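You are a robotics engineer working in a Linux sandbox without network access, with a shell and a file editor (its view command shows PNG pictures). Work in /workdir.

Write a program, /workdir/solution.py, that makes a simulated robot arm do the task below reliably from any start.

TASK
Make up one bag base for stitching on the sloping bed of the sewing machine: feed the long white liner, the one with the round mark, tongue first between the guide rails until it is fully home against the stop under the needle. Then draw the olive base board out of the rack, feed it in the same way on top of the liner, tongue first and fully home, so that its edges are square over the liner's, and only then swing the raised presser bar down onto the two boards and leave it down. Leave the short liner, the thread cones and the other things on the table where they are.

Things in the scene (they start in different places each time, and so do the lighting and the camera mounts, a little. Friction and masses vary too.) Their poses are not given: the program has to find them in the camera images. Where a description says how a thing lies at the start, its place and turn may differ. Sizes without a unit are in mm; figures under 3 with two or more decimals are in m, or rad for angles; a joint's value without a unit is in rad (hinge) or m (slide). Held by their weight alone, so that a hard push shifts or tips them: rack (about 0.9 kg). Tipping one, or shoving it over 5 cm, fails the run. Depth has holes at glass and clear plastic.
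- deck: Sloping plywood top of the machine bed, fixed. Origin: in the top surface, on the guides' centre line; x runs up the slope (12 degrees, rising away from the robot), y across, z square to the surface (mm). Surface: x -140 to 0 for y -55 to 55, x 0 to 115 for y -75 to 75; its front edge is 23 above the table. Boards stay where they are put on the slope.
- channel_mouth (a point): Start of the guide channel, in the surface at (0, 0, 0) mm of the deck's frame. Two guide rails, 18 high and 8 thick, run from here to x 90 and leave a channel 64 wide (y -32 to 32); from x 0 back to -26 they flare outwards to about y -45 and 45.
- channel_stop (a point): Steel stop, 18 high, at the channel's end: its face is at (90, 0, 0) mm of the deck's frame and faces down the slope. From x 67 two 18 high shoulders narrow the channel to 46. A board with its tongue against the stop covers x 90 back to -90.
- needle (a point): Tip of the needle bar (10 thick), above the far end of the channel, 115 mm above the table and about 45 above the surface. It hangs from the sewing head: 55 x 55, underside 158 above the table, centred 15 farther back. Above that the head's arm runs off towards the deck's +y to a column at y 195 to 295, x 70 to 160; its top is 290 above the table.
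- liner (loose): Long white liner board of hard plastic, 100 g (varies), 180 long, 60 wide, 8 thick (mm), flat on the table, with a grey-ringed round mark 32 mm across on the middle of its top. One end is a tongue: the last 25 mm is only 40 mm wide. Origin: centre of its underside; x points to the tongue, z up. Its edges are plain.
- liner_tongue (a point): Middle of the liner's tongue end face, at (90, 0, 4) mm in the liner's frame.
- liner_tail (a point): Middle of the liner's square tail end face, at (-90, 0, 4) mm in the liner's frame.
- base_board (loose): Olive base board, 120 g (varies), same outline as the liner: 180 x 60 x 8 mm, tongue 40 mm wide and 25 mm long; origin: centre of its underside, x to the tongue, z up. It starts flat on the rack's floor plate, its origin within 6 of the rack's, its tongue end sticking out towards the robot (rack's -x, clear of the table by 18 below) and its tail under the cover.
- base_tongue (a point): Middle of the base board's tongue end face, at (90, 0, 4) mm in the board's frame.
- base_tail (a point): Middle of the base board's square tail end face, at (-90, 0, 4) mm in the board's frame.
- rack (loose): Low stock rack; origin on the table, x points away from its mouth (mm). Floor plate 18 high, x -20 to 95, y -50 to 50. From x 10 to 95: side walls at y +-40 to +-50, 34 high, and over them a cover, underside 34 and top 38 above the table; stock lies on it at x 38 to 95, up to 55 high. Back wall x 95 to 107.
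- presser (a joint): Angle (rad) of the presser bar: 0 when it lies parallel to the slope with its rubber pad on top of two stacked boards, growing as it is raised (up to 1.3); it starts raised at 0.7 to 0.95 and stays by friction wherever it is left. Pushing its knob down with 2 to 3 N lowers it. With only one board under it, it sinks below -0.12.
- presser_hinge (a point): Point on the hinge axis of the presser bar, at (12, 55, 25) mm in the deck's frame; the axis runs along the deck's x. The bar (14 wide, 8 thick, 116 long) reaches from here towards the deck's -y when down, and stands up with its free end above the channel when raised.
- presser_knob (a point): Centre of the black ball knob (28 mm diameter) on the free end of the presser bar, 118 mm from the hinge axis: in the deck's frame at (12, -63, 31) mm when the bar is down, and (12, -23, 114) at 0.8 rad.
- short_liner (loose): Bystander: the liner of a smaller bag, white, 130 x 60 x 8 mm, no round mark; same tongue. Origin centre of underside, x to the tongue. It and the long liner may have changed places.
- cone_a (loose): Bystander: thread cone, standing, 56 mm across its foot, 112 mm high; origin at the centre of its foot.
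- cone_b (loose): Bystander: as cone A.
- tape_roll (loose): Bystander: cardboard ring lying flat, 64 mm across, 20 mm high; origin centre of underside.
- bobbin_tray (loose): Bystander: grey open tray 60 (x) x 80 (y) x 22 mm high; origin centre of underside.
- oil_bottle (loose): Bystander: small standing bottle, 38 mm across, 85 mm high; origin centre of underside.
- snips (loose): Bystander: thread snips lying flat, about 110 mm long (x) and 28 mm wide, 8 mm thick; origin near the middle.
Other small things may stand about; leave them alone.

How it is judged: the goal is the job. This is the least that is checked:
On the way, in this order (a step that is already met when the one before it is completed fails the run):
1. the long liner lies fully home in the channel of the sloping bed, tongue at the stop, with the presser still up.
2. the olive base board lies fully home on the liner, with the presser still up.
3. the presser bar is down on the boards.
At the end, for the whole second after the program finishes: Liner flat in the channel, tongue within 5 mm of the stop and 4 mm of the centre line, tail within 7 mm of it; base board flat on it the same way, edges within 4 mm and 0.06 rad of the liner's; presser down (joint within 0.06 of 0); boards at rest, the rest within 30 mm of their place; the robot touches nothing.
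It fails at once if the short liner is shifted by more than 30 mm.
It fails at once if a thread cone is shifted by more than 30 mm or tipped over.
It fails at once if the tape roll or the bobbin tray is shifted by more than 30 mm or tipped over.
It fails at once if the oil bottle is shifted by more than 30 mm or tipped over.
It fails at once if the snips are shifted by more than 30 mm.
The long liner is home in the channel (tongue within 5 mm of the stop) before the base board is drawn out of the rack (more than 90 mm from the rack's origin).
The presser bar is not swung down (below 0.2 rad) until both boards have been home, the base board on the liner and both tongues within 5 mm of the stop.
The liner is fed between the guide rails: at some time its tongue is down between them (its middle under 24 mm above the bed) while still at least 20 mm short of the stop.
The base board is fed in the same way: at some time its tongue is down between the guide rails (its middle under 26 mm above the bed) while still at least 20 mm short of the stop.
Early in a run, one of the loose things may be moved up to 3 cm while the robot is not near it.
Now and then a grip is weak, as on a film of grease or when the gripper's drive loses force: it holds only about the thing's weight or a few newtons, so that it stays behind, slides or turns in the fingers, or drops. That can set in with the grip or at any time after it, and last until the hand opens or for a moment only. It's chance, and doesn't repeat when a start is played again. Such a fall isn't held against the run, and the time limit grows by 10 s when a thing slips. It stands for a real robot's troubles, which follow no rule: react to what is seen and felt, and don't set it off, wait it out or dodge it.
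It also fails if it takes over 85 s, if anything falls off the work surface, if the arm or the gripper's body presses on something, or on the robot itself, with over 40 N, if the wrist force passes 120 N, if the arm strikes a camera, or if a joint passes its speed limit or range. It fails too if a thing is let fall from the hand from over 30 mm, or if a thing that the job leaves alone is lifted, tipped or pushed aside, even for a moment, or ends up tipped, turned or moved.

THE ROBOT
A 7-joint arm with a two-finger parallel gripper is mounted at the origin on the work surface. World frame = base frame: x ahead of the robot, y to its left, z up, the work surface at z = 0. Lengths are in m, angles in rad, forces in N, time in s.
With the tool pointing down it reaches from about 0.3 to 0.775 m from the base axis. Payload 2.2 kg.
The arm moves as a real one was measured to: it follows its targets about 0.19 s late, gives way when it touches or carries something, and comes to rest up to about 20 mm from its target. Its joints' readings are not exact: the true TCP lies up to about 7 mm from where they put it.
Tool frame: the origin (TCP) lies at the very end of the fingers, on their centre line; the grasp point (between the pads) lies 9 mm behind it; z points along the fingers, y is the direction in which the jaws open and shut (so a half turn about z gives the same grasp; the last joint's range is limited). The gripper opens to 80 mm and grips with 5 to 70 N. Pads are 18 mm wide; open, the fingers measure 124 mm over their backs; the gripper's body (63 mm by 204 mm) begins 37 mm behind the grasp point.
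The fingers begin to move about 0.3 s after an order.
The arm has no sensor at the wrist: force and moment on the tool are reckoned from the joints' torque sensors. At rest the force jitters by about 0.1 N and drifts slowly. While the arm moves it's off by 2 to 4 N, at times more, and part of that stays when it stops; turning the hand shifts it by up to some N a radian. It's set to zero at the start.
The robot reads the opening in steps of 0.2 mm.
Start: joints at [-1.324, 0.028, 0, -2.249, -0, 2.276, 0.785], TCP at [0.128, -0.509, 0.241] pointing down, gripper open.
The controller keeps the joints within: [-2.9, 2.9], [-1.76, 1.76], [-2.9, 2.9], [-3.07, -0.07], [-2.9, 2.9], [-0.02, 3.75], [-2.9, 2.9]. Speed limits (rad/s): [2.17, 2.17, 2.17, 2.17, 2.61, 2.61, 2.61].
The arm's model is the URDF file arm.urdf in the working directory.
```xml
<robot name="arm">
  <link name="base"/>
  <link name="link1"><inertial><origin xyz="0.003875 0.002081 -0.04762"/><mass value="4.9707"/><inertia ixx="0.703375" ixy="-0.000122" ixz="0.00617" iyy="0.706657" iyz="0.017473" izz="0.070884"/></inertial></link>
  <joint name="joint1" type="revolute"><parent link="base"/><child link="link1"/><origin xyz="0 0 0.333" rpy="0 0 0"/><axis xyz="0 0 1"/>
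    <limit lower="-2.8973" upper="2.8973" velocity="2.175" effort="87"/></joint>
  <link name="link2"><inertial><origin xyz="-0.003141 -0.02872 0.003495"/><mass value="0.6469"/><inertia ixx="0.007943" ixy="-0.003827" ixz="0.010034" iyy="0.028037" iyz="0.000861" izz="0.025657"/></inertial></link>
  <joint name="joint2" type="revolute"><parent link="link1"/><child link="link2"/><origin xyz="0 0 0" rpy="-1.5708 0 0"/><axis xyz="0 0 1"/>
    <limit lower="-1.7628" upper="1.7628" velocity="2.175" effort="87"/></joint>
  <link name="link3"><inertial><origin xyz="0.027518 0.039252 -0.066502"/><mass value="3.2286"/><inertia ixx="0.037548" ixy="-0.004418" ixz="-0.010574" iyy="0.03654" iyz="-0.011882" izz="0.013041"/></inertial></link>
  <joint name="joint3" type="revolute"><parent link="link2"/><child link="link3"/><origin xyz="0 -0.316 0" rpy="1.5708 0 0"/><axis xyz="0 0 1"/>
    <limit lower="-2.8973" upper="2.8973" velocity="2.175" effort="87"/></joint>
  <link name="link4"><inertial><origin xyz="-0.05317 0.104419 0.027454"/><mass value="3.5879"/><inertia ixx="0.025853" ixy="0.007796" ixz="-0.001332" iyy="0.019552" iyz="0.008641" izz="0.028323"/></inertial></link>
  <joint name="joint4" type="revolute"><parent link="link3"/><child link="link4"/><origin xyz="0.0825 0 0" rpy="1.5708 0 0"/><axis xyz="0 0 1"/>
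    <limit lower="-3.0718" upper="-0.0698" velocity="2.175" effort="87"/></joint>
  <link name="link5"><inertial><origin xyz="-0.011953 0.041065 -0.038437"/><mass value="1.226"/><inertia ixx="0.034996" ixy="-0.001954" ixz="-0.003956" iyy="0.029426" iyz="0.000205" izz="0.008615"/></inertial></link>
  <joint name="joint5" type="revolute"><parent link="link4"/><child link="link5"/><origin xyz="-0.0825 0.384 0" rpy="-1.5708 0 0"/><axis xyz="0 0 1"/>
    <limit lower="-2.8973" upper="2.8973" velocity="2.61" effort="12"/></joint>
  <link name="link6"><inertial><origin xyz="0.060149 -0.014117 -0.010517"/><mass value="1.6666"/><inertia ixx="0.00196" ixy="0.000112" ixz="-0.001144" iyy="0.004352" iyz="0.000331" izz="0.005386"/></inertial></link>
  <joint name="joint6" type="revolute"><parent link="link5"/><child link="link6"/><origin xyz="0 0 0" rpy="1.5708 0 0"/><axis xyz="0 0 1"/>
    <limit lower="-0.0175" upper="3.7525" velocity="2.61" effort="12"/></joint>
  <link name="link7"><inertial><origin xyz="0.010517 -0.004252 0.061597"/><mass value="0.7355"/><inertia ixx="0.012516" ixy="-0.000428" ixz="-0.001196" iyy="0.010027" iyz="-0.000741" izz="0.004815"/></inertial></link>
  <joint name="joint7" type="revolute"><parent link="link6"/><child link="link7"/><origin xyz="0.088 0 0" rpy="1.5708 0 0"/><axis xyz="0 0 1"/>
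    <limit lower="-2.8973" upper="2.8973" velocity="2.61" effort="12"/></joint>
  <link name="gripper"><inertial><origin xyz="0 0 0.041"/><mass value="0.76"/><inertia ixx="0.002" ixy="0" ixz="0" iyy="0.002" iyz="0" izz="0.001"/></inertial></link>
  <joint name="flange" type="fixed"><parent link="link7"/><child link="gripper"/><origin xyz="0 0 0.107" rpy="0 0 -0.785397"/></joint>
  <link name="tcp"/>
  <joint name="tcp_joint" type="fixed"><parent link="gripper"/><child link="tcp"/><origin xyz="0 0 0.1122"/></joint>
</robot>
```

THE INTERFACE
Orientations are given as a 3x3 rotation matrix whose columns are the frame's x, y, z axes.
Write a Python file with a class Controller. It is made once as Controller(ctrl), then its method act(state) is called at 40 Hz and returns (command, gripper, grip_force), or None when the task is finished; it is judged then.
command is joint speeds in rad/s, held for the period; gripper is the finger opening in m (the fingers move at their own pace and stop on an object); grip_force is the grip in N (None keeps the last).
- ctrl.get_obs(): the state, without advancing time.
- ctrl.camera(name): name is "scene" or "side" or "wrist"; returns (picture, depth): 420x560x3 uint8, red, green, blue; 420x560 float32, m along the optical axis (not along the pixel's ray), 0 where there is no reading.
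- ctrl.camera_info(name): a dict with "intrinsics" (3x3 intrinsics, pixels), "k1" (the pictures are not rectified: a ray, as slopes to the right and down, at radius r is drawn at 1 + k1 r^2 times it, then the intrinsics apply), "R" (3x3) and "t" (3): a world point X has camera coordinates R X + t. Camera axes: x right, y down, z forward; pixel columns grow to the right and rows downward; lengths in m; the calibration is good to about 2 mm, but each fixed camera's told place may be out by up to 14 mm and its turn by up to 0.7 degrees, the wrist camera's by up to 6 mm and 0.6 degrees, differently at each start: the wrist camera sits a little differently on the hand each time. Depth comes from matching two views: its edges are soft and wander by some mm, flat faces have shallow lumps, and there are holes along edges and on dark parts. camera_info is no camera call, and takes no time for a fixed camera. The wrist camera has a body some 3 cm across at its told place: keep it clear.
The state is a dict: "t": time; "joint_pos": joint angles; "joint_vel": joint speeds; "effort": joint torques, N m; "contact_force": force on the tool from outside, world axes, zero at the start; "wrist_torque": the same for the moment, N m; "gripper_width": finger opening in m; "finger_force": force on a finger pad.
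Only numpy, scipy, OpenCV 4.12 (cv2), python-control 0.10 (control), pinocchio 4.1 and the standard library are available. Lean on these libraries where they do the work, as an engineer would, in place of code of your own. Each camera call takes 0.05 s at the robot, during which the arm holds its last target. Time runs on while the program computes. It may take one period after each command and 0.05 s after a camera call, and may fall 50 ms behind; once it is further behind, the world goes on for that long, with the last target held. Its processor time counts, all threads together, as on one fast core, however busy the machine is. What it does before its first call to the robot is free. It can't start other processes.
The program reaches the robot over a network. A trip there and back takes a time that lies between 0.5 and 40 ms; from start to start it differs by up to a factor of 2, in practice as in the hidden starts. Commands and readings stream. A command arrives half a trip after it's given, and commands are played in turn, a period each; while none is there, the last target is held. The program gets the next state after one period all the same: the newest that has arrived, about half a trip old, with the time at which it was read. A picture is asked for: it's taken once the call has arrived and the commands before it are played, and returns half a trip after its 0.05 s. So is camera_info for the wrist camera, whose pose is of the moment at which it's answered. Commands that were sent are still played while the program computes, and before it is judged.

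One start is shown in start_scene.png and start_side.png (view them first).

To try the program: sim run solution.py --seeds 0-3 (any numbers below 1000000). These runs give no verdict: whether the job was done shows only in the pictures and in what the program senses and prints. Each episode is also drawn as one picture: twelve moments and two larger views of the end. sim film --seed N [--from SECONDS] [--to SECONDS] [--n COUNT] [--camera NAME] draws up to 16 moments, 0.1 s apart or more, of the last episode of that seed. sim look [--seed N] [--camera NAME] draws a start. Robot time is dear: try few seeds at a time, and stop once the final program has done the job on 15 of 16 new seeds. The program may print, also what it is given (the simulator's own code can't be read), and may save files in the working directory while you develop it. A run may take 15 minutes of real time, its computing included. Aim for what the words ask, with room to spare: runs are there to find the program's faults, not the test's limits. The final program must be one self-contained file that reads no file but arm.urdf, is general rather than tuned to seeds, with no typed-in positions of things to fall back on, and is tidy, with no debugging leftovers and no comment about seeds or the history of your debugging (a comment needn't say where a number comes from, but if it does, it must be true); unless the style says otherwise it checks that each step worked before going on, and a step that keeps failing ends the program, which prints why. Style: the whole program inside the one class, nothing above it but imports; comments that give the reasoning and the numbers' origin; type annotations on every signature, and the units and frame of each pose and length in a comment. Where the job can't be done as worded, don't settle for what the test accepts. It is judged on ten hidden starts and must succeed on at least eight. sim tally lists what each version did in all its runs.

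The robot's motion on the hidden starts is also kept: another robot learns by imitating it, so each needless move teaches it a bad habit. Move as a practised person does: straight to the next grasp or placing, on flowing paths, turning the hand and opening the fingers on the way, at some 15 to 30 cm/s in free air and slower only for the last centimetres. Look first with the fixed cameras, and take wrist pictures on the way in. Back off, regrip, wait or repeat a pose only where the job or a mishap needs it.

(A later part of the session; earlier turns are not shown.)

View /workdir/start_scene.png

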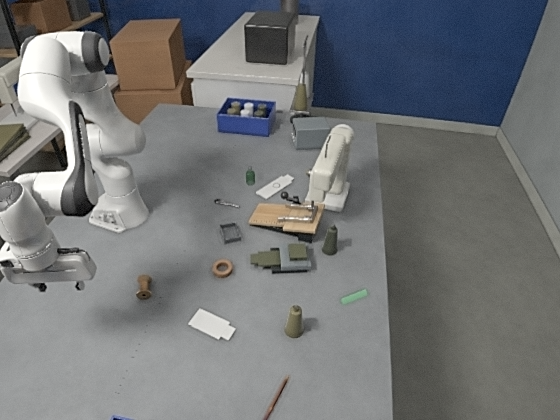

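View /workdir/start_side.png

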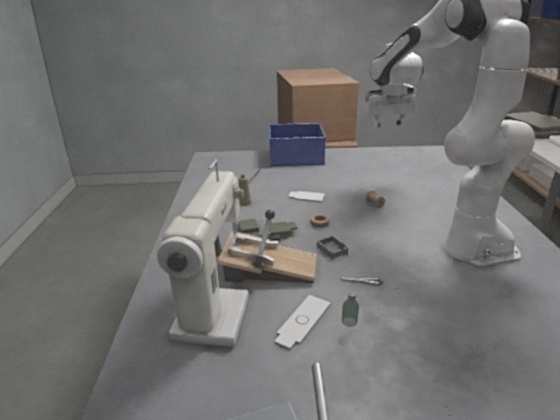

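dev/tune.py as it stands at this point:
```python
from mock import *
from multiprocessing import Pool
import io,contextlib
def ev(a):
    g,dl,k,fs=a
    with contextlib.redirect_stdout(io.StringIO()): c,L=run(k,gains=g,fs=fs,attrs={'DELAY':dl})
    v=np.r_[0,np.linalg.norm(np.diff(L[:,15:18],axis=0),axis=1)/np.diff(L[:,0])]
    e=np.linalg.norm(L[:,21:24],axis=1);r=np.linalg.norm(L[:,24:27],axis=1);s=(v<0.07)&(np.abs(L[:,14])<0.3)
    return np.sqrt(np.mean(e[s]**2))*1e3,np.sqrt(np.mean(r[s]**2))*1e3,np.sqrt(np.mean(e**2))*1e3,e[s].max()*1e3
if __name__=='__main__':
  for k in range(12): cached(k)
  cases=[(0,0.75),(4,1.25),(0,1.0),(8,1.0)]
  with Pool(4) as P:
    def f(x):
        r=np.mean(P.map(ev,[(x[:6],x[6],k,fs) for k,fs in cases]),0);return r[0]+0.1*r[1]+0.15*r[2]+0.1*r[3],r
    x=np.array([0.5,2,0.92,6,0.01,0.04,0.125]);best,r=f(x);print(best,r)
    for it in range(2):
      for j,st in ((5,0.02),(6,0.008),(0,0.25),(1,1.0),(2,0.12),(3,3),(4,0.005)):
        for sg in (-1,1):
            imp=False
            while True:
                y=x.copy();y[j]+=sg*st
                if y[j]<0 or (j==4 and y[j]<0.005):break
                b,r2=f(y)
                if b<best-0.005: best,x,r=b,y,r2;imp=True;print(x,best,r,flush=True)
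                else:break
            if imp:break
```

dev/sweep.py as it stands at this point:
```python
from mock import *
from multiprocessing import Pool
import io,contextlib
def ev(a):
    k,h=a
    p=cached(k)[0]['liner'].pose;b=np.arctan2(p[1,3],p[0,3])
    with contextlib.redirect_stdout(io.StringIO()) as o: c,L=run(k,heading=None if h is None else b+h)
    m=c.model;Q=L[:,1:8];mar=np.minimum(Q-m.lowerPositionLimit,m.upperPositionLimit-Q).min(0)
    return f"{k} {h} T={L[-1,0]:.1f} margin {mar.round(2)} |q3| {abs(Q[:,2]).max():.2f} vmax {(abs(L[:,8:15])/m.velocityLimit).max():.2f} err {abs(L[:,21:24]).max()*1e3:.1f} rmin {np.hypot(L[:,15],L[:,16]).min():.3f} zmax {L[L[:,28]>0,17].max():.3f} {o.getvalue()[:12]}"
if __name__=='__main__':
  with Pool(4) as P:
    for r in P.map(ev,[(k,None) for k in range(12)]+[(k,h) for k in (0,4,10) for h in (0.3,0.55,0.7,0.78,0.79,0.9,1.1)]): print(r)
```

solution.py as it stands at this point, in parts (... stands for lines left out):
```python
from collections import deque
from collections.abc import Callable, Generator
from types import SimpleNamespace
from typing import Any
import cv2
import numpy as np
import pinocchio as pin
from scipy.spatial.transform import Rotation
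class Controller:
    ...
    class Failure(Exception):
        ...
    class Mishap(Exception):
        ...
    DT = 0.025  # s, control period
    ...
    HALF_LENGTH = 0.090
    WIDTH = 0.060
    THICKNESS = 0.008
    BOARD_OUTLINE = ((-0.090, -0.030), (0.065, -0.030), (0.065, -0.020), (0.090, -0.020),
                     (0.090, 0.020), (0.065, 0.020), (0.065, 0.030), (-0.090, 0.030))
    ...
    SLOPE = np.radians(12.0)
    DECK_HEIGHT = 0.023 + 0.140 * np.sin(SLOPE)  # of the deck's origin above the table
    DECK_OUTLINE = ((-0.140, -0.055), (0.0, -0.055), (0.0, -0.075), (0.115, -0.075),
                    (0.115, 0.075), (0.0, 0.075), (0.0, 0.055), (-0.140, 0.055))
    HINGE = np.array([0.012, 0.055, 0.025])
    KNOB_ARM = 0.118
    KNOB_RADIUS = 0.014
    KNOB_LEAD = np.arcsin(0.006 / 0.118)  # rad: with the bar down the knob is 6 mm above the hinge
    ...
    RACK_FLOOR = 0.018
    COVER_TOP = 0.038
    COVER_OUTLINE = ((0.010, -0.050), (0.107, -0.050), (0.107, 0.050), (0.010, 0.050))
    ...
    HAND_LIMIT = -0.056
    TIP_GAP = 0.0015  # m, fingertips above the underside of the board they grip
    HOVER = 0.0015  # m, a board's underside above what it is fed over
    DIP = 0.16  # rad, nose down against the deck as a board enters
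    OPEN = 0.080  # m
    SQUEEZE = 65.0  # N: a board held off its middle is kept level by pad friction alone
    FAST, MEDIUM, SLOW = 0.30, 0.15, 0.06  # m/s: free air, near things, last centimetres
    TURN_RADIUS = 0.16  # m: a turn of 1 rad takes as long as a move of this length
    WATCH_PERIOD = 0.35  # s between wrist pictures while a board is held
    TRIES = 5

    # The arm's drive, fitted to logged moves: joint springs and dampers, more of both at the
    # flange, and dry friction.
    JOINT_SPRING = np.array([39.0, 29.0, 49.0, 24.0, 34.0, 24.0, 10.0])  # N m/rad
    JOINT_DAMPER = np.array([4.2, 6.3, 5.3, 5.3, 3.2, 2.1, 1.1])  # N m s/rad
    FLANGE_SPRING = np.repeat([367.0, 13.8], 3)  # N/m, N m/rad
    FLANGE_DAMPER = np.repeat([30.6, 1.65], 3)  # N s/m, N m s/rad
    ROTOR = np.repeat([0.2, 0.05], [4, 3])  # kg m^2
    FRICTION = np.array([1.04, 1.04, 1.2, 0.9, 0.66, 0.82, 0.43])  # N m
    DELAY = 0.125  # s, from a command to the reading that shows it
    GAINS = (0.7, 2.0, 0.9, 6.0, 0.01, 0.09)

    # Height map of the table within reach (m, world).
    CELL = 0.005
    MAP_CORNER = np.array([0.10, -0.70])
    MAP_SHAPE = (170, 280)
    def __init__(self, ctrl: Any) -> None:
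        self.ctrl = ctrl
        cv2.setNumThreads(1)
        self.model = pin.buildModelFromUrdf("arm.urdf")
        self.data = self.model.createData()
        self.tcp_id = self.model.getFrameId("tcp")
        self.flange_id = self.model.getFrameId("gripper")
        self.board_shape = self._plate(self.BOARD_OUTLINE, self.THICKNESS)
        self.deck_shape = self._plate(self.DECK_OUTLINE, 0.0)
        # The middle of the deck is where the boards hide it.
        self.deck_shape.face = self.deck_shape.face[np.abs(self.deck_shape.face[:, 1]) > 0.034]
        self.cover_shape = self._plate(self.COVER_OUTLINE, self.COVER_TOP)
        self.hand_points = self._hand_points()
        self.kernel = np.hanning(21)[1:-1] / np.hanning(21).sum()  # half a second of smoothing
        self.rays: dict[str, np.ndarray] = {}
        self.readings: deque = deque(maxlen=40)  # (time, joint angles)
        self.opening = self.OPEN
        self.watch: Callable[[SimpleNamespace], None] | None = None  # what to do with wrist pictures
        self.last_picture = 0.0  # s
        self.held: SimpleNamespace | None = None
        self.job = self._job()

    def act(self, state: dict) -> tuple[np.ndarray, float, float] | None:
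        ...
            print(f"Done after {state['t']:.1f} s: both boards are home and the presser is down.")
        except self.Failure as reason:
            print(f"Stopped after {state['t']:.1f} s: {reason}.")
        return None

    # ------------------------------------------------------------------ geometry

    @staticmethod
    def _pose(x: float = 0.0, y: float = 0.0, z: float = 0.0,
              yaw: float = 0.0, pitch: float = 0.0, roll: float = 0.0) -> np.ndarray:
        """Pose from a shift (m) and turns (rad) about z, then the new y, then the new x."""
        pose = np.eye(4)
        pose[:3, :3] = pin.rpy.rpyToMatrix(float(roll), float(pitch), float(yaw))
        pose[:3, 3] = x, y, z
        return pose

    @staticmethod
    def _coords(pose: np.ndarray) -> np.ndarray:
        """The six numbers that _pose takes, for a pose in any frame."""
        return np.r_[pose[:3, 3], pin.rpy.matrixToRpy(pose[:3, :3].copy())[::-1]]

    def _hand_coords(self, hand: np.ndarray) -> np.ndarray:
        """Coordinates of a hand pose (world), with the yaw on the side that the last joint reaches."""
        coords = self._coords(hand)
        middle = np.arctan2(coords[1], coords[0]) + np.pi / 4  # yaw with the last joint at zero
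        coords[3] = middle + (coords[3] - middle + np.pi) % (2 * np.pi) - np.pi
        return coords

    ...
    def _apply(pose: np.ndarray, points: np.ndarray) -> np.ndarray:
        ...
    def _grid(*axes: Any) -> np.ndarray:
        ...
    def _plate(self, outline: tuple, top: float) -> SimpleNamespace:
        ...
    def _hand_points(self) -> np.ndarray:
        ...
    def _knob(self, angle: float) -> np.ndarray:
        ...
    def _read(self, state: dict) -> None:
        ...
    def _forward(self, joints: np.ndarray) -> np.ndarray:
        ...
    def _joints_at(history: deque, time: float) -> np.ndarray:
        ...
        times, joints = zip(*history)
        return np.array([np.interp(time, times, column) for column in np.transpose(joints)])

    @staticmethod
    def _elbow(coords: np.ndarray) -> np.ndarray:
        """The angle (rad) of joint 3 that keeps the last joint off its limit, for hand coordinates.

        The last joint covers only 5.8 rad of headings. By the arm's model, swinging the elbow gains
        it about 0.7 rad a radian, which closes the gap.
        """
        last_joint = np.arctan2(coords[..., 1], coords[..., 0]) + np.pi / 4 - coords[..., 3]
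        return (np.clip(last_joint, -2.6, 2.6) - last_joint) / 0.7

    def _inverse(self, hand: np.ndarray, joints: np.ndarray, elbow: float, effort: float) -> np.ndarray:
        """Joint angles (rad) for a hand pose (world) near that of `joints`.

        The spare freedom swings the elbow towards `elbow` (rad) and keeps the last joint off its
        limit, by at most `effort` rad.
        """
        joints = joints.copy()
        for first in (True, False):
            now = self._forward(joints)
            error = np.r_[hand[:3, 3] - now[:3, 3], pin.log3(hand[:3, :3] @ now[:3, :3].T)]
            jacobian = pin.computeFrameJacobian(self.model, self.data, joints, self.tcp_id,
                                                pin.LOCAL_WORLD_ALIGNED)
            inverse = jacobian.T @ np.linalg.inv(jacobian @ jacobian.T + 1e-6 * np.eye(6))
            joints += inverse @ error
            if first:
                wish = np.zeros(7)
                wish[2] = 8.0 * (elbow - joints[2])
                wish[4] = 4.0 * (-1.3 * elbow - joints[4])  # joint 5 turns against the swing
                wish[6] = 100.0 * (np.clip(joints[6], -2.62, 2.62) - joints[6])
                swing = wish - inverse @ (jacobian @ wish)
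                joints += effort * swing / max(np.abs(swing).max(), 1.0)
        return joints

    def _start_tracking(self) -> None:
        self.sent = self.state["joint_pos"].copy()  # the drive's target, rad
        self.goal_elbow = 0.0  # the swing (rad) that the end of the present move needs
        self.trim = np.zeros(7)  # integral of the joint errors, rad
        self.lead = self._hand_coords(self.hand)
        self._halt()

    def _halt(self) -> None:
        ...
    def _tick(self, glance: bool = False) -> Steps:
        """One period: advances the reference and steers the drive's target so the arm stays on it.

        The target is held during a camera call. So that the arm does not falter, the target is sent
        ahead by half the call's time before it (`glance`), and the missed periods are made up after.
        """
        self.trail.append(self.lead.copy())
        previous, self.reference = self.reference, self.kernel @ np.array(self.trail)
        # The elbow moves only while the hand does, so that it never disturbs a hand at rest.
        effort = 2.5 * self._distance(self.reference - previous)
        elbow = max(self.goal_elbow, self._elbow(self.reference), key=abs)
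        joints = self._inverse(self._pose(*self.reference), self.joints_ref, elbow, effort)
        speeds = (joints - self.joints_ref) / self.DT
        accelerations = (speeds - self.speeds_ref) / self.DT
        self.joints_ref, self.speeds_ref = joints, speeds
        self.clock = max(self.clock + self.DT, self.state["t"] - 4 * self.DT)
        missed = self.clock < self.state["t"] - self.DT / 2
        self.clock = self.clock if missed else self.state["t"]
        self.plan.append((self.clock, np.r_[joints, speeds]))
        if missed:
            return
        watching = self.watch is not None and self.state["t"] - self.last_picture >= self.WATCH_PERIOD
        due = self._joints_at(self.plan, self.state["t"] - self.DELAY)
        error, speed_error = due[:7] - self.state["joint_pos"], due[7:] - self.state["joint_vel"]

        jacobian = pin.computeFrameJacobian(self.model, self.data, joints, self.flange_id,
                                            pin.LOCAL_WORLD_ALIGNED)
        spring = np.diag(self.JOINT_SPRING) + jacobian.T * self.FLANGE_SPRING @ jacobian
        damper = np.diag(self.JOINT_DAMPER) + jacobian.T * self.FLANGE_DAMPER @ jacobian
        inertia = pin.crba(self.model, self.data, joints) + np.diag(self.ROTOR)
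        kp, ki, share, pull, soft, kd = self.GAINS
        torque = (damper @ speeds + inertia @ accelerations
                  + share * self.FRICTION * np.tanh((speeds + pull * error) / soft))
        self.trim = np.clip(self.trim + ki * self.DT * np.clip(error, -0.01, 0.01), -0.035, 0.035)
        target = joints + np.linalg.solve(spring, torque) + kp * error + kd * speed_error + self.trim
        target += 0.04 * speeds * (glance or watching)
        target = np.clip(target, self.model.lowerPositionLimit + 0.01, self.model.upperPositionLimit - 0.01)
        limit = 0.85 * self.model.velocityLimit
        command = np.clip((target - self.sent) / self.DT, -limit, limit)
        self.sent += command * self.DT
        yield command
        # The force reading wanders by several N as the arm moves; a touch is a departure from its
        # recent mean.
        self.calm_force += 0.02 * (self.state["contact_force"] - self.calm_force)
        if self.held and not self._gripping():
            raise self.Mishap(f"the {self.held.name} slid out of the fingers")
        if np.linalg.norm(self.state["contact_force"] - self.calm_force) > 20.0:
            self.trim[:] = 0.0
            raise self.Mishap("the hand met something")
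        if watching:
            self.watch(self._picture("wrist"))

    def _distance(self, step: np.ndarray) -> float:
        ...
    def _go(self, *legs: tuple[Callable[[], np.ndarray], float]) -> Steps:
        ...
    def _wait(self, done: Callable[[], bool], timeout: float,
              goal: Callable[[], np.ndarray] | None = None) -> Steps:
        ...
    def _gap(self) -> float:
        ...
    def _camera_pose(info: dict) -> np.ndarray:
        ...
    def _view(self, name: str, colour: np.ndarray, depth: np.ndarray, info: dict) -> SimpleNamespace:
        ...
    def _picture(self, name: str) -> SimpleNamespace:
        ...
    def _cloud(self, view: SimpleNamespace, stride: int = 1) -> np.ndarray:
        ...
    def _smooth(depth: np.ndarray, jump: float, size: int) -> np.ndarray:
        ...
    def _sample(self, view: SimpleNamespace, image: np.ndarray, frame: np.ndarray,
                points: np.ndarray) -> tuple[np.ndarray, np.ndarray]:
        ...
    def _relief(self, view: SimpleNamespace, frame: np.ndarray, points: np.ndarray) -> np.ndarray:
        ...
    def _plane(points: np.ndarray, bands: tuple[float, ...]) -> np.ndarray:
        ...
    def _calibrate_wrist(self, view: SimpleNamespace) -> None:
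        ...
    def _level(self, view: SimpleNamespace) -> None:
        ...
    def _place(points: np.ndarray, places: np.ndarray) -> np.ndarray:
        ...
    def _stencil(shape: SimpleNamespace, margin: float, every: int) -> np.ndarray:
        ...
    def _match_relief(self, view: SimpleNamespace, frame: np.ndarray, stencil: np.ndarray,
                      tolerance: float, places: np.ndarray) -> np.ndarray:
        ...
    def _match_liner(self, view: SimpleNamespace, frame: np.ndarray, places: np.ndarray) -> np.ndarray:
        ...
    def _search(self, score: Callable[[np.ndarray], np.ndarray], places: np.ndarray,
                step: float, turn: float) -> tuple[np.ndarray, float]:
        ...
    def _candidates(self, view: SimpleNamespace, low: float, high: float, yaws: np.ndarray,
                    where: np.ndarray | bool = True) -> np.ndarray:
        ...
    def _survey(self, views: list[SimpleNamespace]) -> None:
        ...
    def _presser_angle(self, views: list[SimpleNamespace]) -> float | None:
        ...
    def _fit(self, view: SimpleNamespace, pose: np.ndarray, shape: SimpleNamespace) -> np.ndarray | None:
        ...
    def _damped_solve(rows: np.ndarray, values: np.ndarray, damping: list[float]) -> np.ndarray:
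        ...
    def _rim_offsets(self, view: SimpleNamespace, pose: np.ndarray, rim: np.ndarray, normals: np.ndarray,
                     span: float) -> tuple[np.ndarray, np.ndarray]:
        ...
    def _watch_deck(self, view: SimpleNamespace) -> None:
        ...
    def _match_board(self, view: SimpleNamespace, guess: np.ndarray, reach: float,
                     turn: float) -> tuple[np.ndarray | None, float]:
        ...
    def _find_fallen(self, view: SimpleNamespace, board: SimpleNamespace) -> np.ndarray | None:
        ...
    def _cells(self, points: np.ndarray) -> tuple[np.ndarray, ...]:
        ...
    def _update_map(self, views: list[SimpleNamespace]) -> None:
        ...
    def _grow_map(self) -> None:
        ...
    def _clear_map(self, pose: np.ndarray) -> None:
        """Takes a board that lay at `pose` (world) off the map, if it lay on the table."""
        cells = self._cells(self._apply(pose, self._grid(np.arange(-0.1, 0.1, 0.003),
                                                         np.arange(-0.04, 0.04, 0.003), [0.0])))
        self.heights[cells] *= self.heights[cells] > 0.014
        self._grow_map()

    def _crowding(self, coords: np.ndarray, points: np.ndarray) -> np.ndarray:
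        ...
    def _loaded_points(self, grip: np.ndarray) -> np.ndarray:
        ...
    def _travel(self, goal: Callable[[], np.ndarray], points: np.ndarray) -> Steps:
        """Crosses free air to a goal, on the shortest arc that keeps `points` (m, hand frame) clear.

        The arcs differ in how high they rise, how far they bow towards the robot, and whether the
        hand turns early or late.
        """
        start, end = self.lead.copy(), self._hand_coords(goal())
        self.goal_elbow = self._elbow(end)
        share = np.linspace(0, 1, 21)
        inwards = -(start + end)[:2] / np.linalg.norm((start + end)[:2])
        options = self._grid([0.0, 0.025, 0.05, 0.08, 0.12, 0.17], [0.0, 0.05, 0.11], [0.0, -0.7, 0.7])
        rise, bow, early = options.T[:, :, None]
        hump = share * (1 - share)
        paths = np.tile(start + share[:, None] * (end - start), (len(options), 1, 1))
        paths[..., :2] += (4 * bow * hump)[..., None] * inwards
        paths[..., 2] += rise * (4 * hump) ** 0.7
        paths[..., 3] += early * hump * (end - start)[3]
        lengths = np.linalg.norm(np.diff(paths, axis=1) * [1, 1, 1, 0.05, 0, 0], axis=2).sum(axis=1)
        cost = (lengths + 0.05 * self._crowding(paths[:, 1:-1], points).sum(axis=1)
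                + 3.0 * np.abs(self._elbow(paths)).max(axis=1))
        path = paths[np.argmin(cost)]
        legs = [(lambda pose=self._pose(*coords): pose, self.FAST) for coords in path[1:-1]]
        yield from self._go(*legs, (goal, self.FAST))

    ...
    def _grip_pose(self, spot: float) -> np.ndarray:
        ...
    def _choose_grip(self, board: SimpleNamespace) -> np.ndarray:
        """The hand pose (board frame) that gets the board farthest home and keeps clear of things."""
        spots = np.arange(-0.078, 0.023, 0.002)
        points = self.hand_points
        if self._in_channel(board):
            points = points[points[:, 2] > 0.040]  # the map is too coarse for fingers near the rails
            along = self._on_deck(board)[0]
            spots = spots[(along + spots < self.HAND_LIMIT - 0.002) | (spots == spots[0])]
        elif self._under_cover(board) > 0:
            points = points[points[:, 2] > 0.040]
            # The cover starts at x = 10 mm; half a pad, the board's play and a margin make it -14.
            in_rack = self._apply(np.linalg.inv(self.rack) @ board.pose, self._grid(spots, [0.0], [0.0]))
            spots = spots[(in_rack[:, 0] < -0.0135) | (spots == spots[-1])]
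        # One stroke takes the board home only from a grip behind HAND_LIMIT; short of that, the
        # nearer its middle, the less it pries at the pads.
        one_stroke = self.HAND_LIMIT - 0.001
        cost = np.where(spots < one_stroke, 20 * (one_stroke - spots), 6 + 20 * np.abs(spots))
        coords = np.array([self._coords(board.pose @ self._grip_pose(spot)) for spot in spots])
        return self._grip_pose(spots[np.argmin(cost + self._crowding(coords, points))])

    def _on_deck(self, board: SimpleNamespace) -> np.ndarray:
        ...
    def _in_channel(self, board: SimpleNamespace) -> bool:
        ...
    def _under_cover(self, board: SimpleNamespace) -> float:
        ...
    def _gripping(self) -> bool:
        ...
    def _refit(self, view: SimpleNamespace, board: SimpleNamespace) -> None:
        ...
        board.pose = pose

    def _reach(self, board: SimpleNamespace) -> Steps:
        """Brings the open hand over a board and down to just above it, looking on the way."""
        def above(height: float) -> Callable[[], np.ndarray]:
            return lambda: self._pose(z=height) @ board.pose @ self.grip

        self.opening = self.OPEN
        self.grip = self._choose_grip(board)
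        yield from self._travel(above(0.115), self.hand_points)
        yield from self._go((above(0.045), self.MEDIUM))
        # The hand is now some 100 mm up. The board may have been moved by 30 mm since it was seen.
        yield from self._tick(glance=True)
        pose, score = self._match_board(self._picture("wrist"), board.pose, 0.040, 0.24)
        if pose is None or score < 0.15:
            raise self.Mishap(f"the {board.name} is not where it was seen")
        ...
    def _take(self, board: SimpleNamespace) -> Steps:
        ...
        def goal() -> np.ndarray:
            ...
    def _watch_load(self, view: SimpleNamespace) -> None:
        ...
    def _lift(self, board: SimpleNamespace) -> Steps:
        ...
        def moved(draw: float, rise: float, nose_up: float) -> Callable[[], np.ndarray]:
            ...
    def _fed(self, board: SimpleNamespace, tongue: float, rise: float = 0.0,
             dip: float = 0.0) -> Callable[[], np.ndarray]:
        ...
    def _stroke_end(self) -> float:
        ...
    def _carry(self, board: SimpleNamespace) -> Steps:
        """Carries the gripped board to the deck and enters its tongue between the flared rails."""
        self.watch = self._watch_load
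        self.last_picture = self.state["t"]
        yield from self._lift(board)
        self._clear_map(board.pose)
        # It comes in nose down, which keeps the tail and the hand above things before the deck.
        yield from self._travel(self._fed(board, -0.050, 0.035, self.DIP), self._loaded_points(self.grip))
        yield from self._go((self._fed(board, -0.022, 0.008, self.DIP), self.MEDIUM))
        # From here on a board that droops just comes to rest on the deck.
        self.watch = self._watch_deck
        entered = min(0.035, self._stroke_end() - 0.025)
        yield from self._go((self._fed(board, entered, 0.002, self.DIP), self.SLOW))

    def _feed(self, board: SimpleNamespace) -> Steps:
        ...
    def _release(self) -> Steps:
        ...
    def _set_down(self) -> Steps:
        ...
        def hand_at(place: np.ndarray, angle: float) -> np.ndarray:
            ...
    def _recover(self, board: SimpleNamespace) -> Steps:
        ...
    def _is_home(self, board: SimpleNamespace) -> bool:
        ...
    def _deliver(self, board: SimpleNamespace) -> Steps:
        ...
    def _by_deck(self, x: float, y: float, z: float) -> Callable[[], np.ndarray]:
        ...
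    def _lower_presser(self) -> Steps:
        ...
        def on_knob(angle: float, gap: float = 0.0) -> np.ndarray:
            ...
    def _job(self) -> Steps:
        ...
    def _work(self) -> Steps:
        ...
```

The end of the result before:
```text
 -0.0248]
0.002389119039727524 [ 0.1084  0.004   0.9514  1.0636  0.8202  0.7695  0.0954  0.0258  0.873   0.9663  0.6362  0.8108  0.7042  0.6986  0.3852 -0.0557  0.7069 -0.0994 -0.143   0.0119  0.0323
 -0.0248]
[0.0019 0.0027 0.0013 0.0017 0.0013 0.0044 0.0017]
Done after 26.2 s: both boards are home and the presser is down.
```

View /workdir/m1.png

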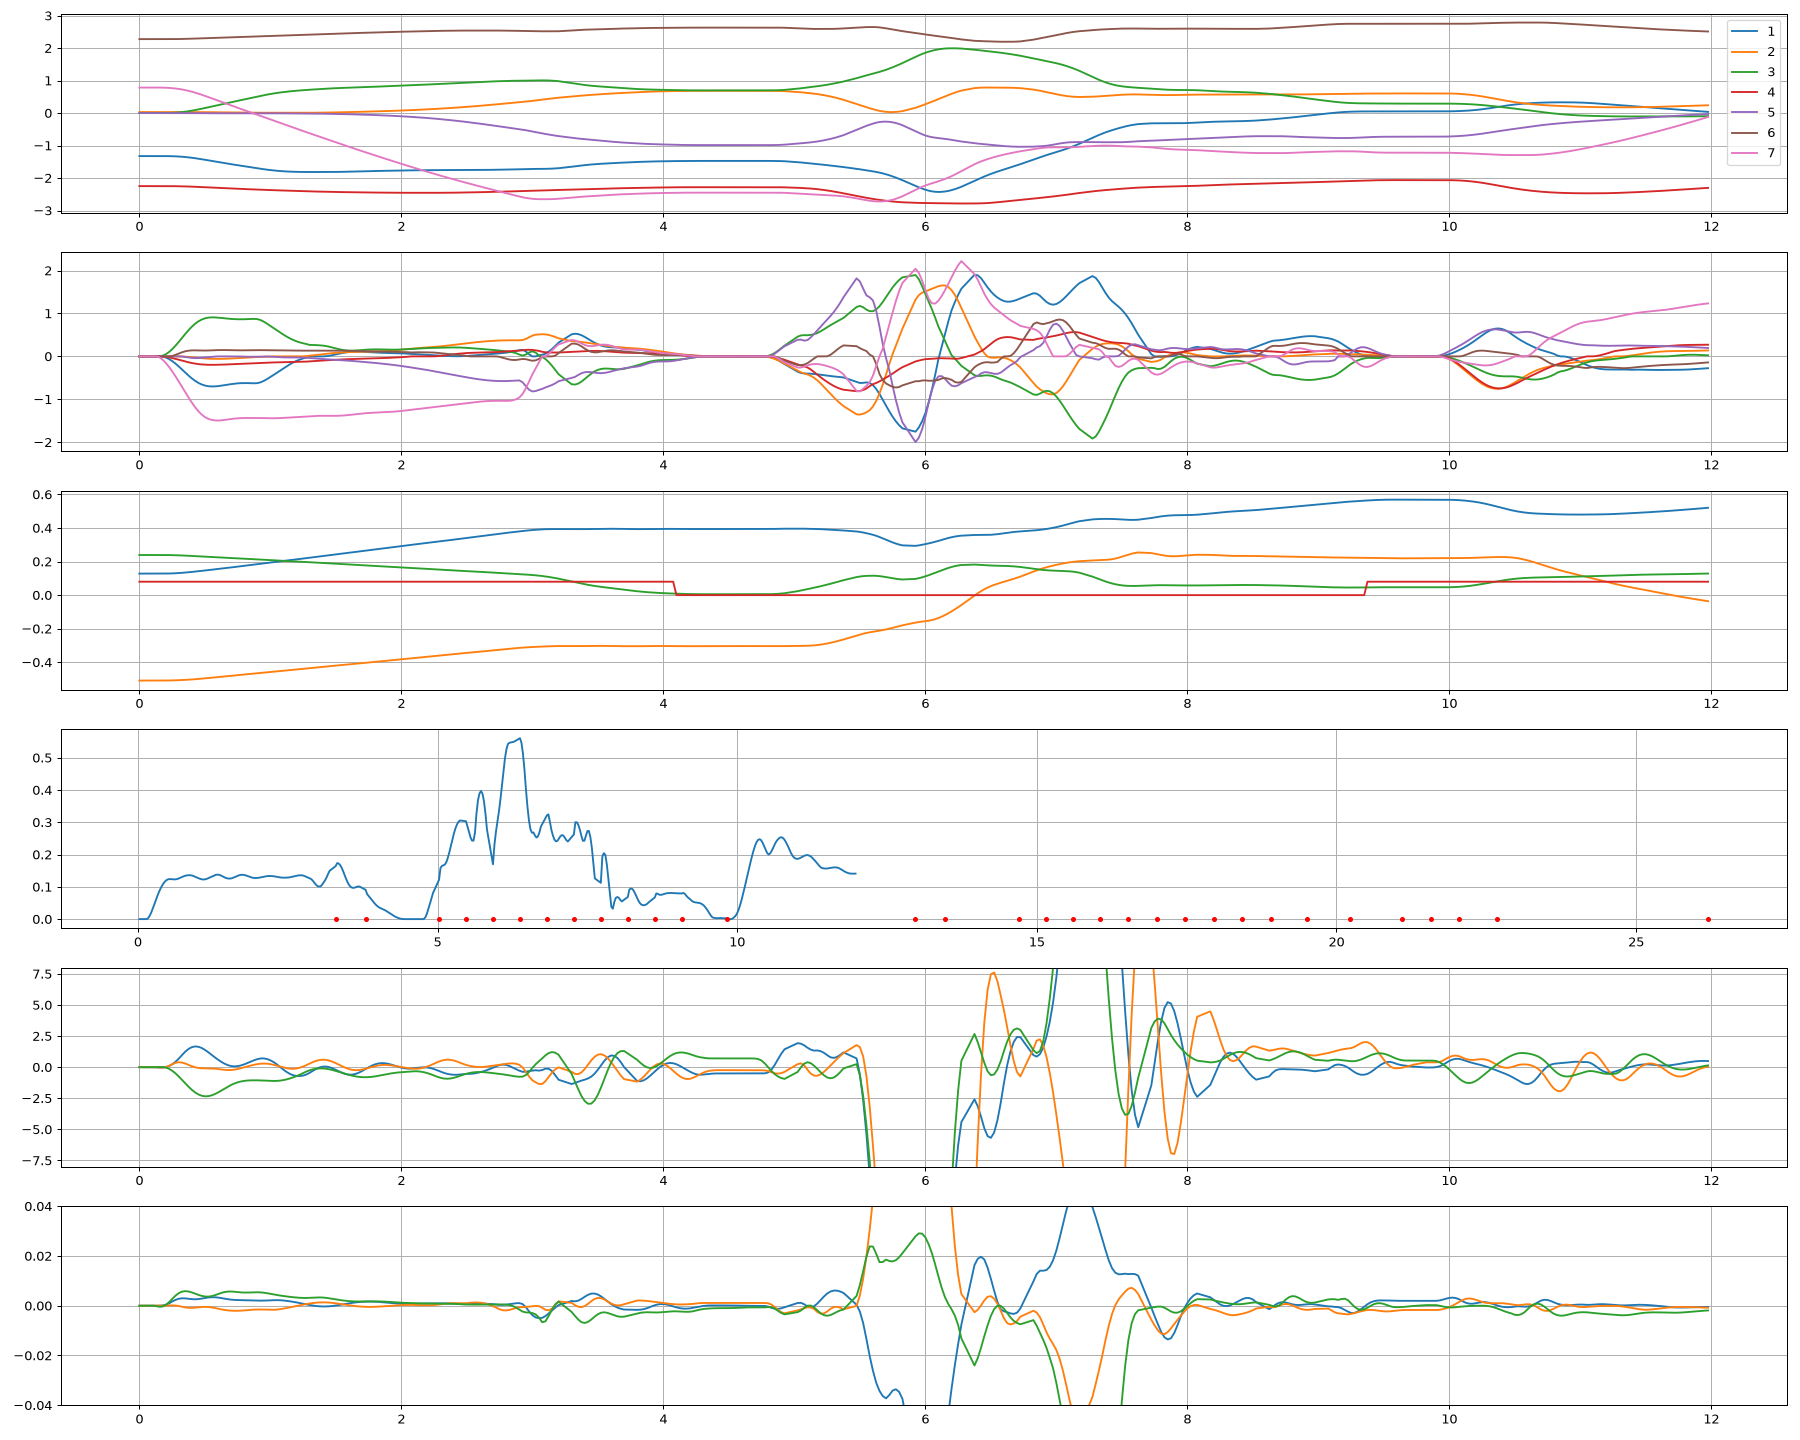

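```bash
cd /workdir; cp dev/x2.npy dev/x.npy; python3 - <<'E'
s=open('solution.py').read()
def rep(a,b):
    global s
    assert s.count(a)==1,(s.count(a),a)
    s=s.replace(a,b)
rep('''    @staticmethod
    def _elbow(coords: np.ndarray) -> np.ndarray:
        """The angle (rad) of joint 3 that keeps the last joint off its limit, for hand coordinates.

        The last joint covers only 5.8 rad of headings. By the arm's model, swinging the elbow gains
        it about 0.7 rad a radian, which closes the gap.
        """
        last_joint = np.arctan2(coords[..., 1], coords[..., 0]) + np.pi / 4 - coords[..., 3]
        return (np.clip(last_joint, -2.6, 2.6) - last_joint) / 0.7

    def _inverse(self, hand: np.ndarray, joints: np.ndarray, elbow: float, effort''','''    @staticmethod
    def _overturn(coords: np.ndarray) -> np.ndarray:
        """How far (rad) hand coordinates would take the last joint past 2.6 rad, the elbow upright."""
        last_joint = np.arctan2(coords[..., 1], coords[..., 0]) + np.pi / 4 - coords[..., 3]
        return last_joint - np.clip(last_joint, -2.6, 2.6)

    def _inverse(self, hand: np.ndarray, joints: np.ndarray, overturn: float, effort''')
rep('''        The spare freedom swings the elbow towards `elbow` (rad) and keeps the last joint off its
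        limit, by at most `effort` rad.
        """
''','''        The last joint covers only 5.8 rad of headings. By the arm's model, swinging the elbow gains
        it about 0.7 rad a radian, so the spare freedom takes up `overturn` (rad), moving no joint by
        more than `effort` rad. With the upper arm upright the swing gains nothing and is left out.
        """
        elbow = -overturn / 0.7 * np.clip(joints[1] / 0.25, 0.0, 1.0)
''')
rep('''        elbow = max(self.goal_elbow, self._elbow(self.reference), key=abs)
        joints = self._inverse(self._pose(*self.reference), self.joints_ref, elbow, effort)
''','''        overturn = max(self.goal_overturn, self._overturn(self.reference), key=abs)
        joints = self._inverse(self._pose(*self.reference), self.joints_ref, overturn, effort)
''')
rep("self.goal_elbow = 0.0  # the swing (rad) that the end of the present move needs","self.goal_overturn = 0.0  # rad, at the end of the present move")
rep("self.goal_elbow = self._elbow(end)","self.goal_overturn = self._overturn(end)")
rep('''        cost = (lengths + 0.05 * self._crowding(paths[:, 1:-1], points).sum(axis=1)
                + 3.0 * np.abs(self._elbow(paths)).max(axis=1))
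        path = paths[np.argmin(cost)]
        legs = [(lambda pose=self._pose(*coords): pose, self.FAST) for coords in path[1:-1]]
        yield from self._go(*legs, (goal, self.FAST))
''','''        path = paths[np.argmin(lengths + 0.05 * self._crowding(paths[:, 1:-1], points).sum(axis=1))]
        # Ease in and out over some 70 mm, since the moves before and after run other ways.
        run = np.cumsum([self._distance(step) for step in np.diff(path, axis=0)])
        speeds = np.minimum(self.MEDIUM + 2.2 * np.minimum(run, run[-1] - run), self.FAST)
        goals = [lambda pose=self._pose(*coords): pose for coords in path[1:-1]]
        yield from self._go(*zip([*goals, goal], speeds))
''')
rep('''        lengths = np.linalg.norm(np.diff(paths''','''        # A heading that needs the elbow swung is kept only next to the end that asks for it.
        paths[..., 3] += self._overturn(paths) * np.clip(np.minimum(share, 1 - share) / 0.12, 0, 1)
        lengths = np.linalg.norm(np.diff(paths''')
rep("np.hanning(21)[1:-1] / np.hanning(21).sum()  # half a second of smoothing","np.hanning(25)[1:-1] / np.hanning(25).sum()  # 0.6 s of smoothing")
rep("limit = 0.85 *","limit = 0.92 *")
rep("[39.0, 29.0, 49.0, 24.0, 34.0, 24.0, 10.0]","[38.0, 28.5, 47.5, 24.0, 33.0, 24.0, 9.5]")
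rep("[367.0, 13.8]","[330.0, 12.3]");rep("[30.6, 1.65]","[28.5, 1.54]");rep("[0.2, 0.05], [4, 3]","[0.1, 0.03], [4, 3]")
rep("[1.04, 1.04, 1.2, 0.9, 0.66, 0.82, 0.43]","[0.87, 0.97, 0.64, 0.81, 0.70, 0.70, 0.39]")
rep("DELAY = 0.125","DELAY = 0.115")
# grips
rep("6 + 20 * np.abs(spots))","6 + 150 * np.abs(spots) * (not in_channel) + 50 * (spots - one_stroke) * in_channel)")
rep('''        if self._in_channel(board):
            points = points[''','''        in_channel = self._in_channel(board)
        if in_channel:
            points = points[''')
rep("np.where(spots < one_stroke, 20 * (one_stroke - spots)","np.where(spots < one_stroke, 60 * (one_stroke - spots)")
rep("        self._clear_map(board.pose)\n","")
rep('''        self.opening = self.OPEN
        self.grip = self._choose_grip(board)
''','''        self.opening = self.OPEN
        self._clear_map(board.pose)
        self.grip = self._choose_grip(board)
''')
rep("Takes a board that lay at `pose` (world) off the map, if it lay on the table.","Takes a board at `pose` (world) off the map, if it lies on the table.")
rep("np.arange(-0.1, 0.1, 0.003),\n                                                         np.arange(-0.04, 0.04, 0.003)","np.arange(-0.105, 0.105, 0.003),\n                                                         np.arange(-0.045, 0.045, 0.003)")
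open('solution.py','w').write(s)
E
cd dev; python3 - <<'E'
s=open('tune.py').read()
s=s.replace("e[s].max()*1e3\n","e[s].max()*1e3,np.sqrt(np.mean((np.diff(L[:,8:15],2,axis=0)[(np.diff(L[:,0])[1:]<.03)&(np.diff(L[:,0])[:-1]<.03)])**2))*100\n").replace("+0.1*r[3],r","+0.1*r[3]+0.4*r[4],r").replace("[0.5,2,0.92,6,0.01,0.04,0.125]","[0.5,2,0.85,6,0.015,0.04,0.115]").replace("(0,0.75),(4,1.25)","(0,0.8),(4,1.3)")
open('tune.py','w').write(s)
s=open('sweep.py').read()
s=s.replace("[(k,None) for k in range(12)]+[(k,h) for k in (0,4,10) for h in (0.3,0.55,0.7,0.78,0.79,0.9,1.1)]","[(k,h) for k in (0,2,3,4,7,9,10,11) for h in (0.45,0.6,0.68,0.74,0.8,0.95)]")
open('sweep.py','w').write(s)
E
export OMP_NUM_THREADS=1; python3 tune.py; python3 sweep.py | cut -c1-105
```

```text
2.9345109366429183 [1.1497 2.7289 1.7235 5.2754 1.8147]
[0.5   2.    0.85  6.    0.015 0.06  0.115] 2.9240231445294516 [1.1301 2.7249 1.6575 5.3016 1.8567]
[0.5   2.    0.85  6.    0.015 0.06  0.123] 2.8282195531373056 [1.0853 3.089  1.5743 4.5936 1.8463]
[0.5   3.    0.85  6.    0.015 0.06  0.123] 2.8232060585994305 [1.0897 2.8055 1.5986 4.7499 1.8454]
[0.5   3.    0.97  6.    0.015 0.06  0.123] 2.7630466886155007 [1.0674 2.6756 1.572  4.4959 1.8568]
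[0.5   3.    0.97  9.    0.015 0.06  0.123] 2.7264680359342517 [1.0426 2.573  1.5701 4.4662 1.8612]
[0.5   3.    0.97  9.    0.01  0.06  0.123] 2.6523045115645107 [0.9916 2.4846 1.5431 4.3914 1.8541]
0 0.45 T=26.8 margin [1.57 1.08 2.48 0.21 2.43 0.56 0.23] |q3| 0.42 vmax 0.69 err 4.7 rmin 0.362 zmax 0.1
0 0.6 T=26.9 margin [1.57 1.05 2.28 0.11 2.18 0.56 0.12] |q3| 0.61 vmax 0.75 err 4.7 rmin 0.317 zmax 0.11
0 0.68 T=27.0 margin [1.57 0.99 2.18 0.12 2.07 0.56 0.08] |q3| 0.72 vmax 0.66 err 4.8 rmin 0.320 zmax 0.1
0 0.74 T=29.6 margin [1.57 0.84 2.06 0.27 2.03 0.56 0.26] |q3| 0.83 vmax 0.65 err 6.2 rmin 0.367 zmax 0.0
0 0.8 T=29.8 margin [1.57 0.92 2.24 0.13 2.18 0.56 0.03] |q3| 0.66 vmax 0.88 err 5.6 rmin 0.319 zmax 0.14
0 0.95 T=27.4 margin [1.57 1.07 2.52 0.18 2.47 0.56 0.13] |q3| 0.37 vmax 0.87 err 4.7 rmin 0.329 zmax 0.1
2 0.45 T=27.8 margin [1.57 1.06 2.49 0.16 2.46 0.71 0.26] |q3| 0.41 vmax 0.65 err 4.5 rmin 0.332 zmax 0.1
2 0.6 T=28.2 margin [1.57 0.97 2.21 0.17 2.17 0.71 0.25] |q3| 0.69 vmax 0.68 err 5.6 rmin 0.335 zmax 0.10
2 0.68 T=28.3 margin [1.57 0.9  2.08 0.18 2.03 0.71 0.24] |q3| 0.82 vmax 0.68 err 6.7 rmin 0.338 zmax 0.1
2 0.74 T=28.6 margin [1.57 0.99 2.27 0.18 2.22 0.71 0.03] |q3| 0.63 vmax 0.86 err 4.0 rmin 0.339 zmax 0.1
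2 0.8 T=28.5 margin [1.57 1.02 2.36 0.25 2.3  0.71 0.03] |q3| 0.54 vmax 0.86 err 4.0 rmin 0.342 zmax 0.11
2 0.95 T=28.4 margin [1.57 1.02 2.5  0.26 2.44 0.71 0.14] |q3| 0.39 vmax 0.86 err 4.2 rmin 0.346 zmax 0.1
3 0.45 T=27.4 margin [1.54 1.06 2.4  0.09 2.42 0.62 0.29] |q3| 0.50 vmax 0.58 err 4.4 rmin 0.326 zmax 0.1
3 0.6 T=27.7 margin [1.27 0.96 2.13 0.11 2.15 0.62 0.23] |q3| 0.76 vmax 0.62 err 7.0 rmin 0.331 zmax 0.14
3 0.68 T=27.8 margin [1.12 0.89 1.99 0.1  2.   0.62 0.19] |q3| 0.91 vmax 0.74 err 13.5 rmin 0.328 zmax 0.
3 0.74 T=28.4 margin [1.57 0.88 2.08 0.25 2.   0.62 0.21] |q3| 0.82 vmax 0.62 err 4.9 rmin 0.370 zmax 0.1
3 0.8 T=28.3 margin [1.57 0.93 2.17 0.25 2.11 0.62 0.23] |q3| 0.73 vmax 0.62 err 4.6 rmin 0.368 zmax 0.14
3 0.95 T=28.1 margin [1.57 1.01 2.43 0.24 2.38 0.62 0.25] |q3| 0.47 vmax 0.65 err 5.2 rmin 0.366 zmax 0.1
4 0.45 T=29.5 margin [1.57 1.14 2.52 0.4  2.51 0.8  0.26] |q3| 0.37 vmax 0.60 err 3.9 rmin 0.417 zmax 0.1
4 0.6 T=27.4 margin [1.57 1.14 2.25 0.22 2.18 0.8  0.07] |q3| 0.64 vmax 0.73 err 9.8 rmin 0.360 zmax 0.18
4 0.68 T=27.4 margin [1.43 1.14 2.12 0.23 2.06 0.8  0.04] |q3| 0.78 vmax 0.87 err 10.5 rmin 0.360 zmax 0.
4 0.74 T=27.9 margin [1.57 1.14 2.3  0.41 2.29 0.8  0.03] |q3| 0.60 vmax 0.63 err 5.0 rmin 0.408 zmax 0.1
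4 0.8 T=27.8 margin [1.57 1.14 2.36 0.41 2.31 0.8  0.03] |q3| 0.54 vmax 0.62 err 5.0 rmin 0.409 zmax 0.18
4 0.95 T=27.9 margin [1.57 1.14 2.51 0.41 2.45 0.8  0.11] |q3| 0.39 vmax 0.72 err 5.0 rmin 0.410 zmax 0.1
7 0.45 T=26.5 margin [1.57 1.09 2.49 0.09 2.41 0.62 0.16] |q3| 0.41 vmax 0.63 err 6.1 rmin 0.320 zmax 0.0
7 0.6 T=28.9 margin [1.57 1.09 2.25 0.29 2.24 0.62 0.25] |q3| 0.64 vmax 0.63 err 6.1 rmin 0.387 zmax 0.08
7 0.68 T=29.0 margin [1.46 1.04 2.13 0.31 2.11 0.62 0.25] |q3| 0.77 vmax 0.64 err 9.7 rmin 0.390 zmax 0.0
7 0.74 T=29.0 margin [1.37 1.   2.03 0.31 2.01 0.62 0.25] |q3| 0.87 vmax 0.67 err 10.8 rmin 0.390 zmax 0.
7 0.8 T=27.4 margin [1.57 1.09 2.34 0.28 2.24 0.62 0.03] |q3| 0.56 vmax 0.66 err 5.3 rmin 0.377 zmax 0.08
7 0.95 T=27.3 margin [1.57 1.09 2.51 0.28 2.42 0.62 0.14] |q3| 0.38 vmax 0.67 err 5.3 rmin 0.378 zmax 0.0
9 0.45 T=29.9 margin [1.57 1.04 2.55 0.19 2.54 0.61 0.27] |q3| 0.35 vmax 0.70 err 4.0 rmin 0.340 zmax 0.1
9 0.6 T=30.0 margin [1.57 0.99 2.31 0.19 2.27 0.61 0.24] |q3| 0.58 vmax 0.70 err 4.2 rmin 0.340 zmax 0.11
9 0.68 T=30.1 margin [1.57 0.94 2.19 0.19 2.14 0.61 0.23] |q3| 0.71 vmax 0.70 err 5.3 rmin 0.340 zmax 0.1
9 0.74 T=28.3 margin [1.57 1.1  2.34 0.2  2.33 0.61 0.02] |q3| 0.55 vmax 0.88 err 4.5 rmin 0.343 zmax 0.1
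9 0.8 T=28.3 margin [1.57 1.1  2.38 0.2  2.34 0.61 0.02] |q3| 0.52 vmax 0.89 err 4.0 rmin 0.345 zmax 0.11
9 0.95 T=28.2 margin [1.57 1.1  2.51 0.21 2.45 0.61 0.11] |q3| 0.39 vmax 0.90 err 4.0 rmin 0.349 zmax 0.1
10 0.45 T=25.8 margin [1.53 1.08 2.46 0.17 2.39 0.6  0.18] |q3| 0.44 vmax 0.64 err 4.8 rmin 0.346 zmax 0.
10 0.6 T=26.0 margin [1.25 1.08 2.2  0.17 2.11 0.6  0.14] |q3| 0.70 vmax 0.67 err 10.1 rmin 0.348 zmax 0.
10 0.68 T=26.2 margin [1.07 1.06 2.01 0.08 1.97 0.6  0.2 ] |q3| 0.89 vmax 0.72 err 10.3 rmin 0.315 zmax 0
10 0.74 T=26.9 margin [1.57 1.08 2.25 0.23 2.12 0.6  0.04] |q3| 0.65 vmax 0.67 err 4.6 rmin 0.356 zmax 0.
10 0.8 T=26.9 margin [1.57 1.08 2.32 0.22 2.19 0.6  0.09] |q3| 0.58 vmax 0.67 err 4.6 rmin 0.356 zmax 0.0
10 0.95 T=26.7 margin [1.57 1.08 2.47 0.25 2.39 0.6  0.18] |q3| 0.43 vmax 0.66 err 4.6 rmin 0.366 zmax 0.
11 0.45 T=27.1 margin [1.57 0.96 2.41 0.1  2.44 0.69 0.28] |q3| 0.49 vmax 0.71 err 5.3 rmin 0.319 zmax 0.
11 0.6 T=27.3 margin [1.37 0.86 2.14 0.09 2.16 0.69 0.24] |q3| 0.76 vmax 0.70 err 5.3 rmin 0.316 zmax 0.1
11 0.68 T=27.3 margin [1.21 0.79 1.98 0.21 2.   0.69 0.24] |q3| 0.91 vmax 0.70 err 8.4 rmin 0.360 zmax 0.
11 0.74 T=27.7 margin [1.57 0.8  2.08 0.33 2.01 0.69 0.22] |q3| 0.81 vmax 0.68 err 4.4 rmin 0.392 zmax 0.
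11 0.8 T=27.7 margin [1.57 0.85 2.18 0.33 2.13 0.69 0.23] |q3| 0.71 vmax 0.68 err 4.8 rmin 0.392 zmax 0.1
11 0.95 T=27.7 margin [1.57 0.91 2.44 0.34 2.4  0.69 0.26] |q3| 0.45 vmax 0.68 err 4.4 rmin 0.394 zmax 0.
```

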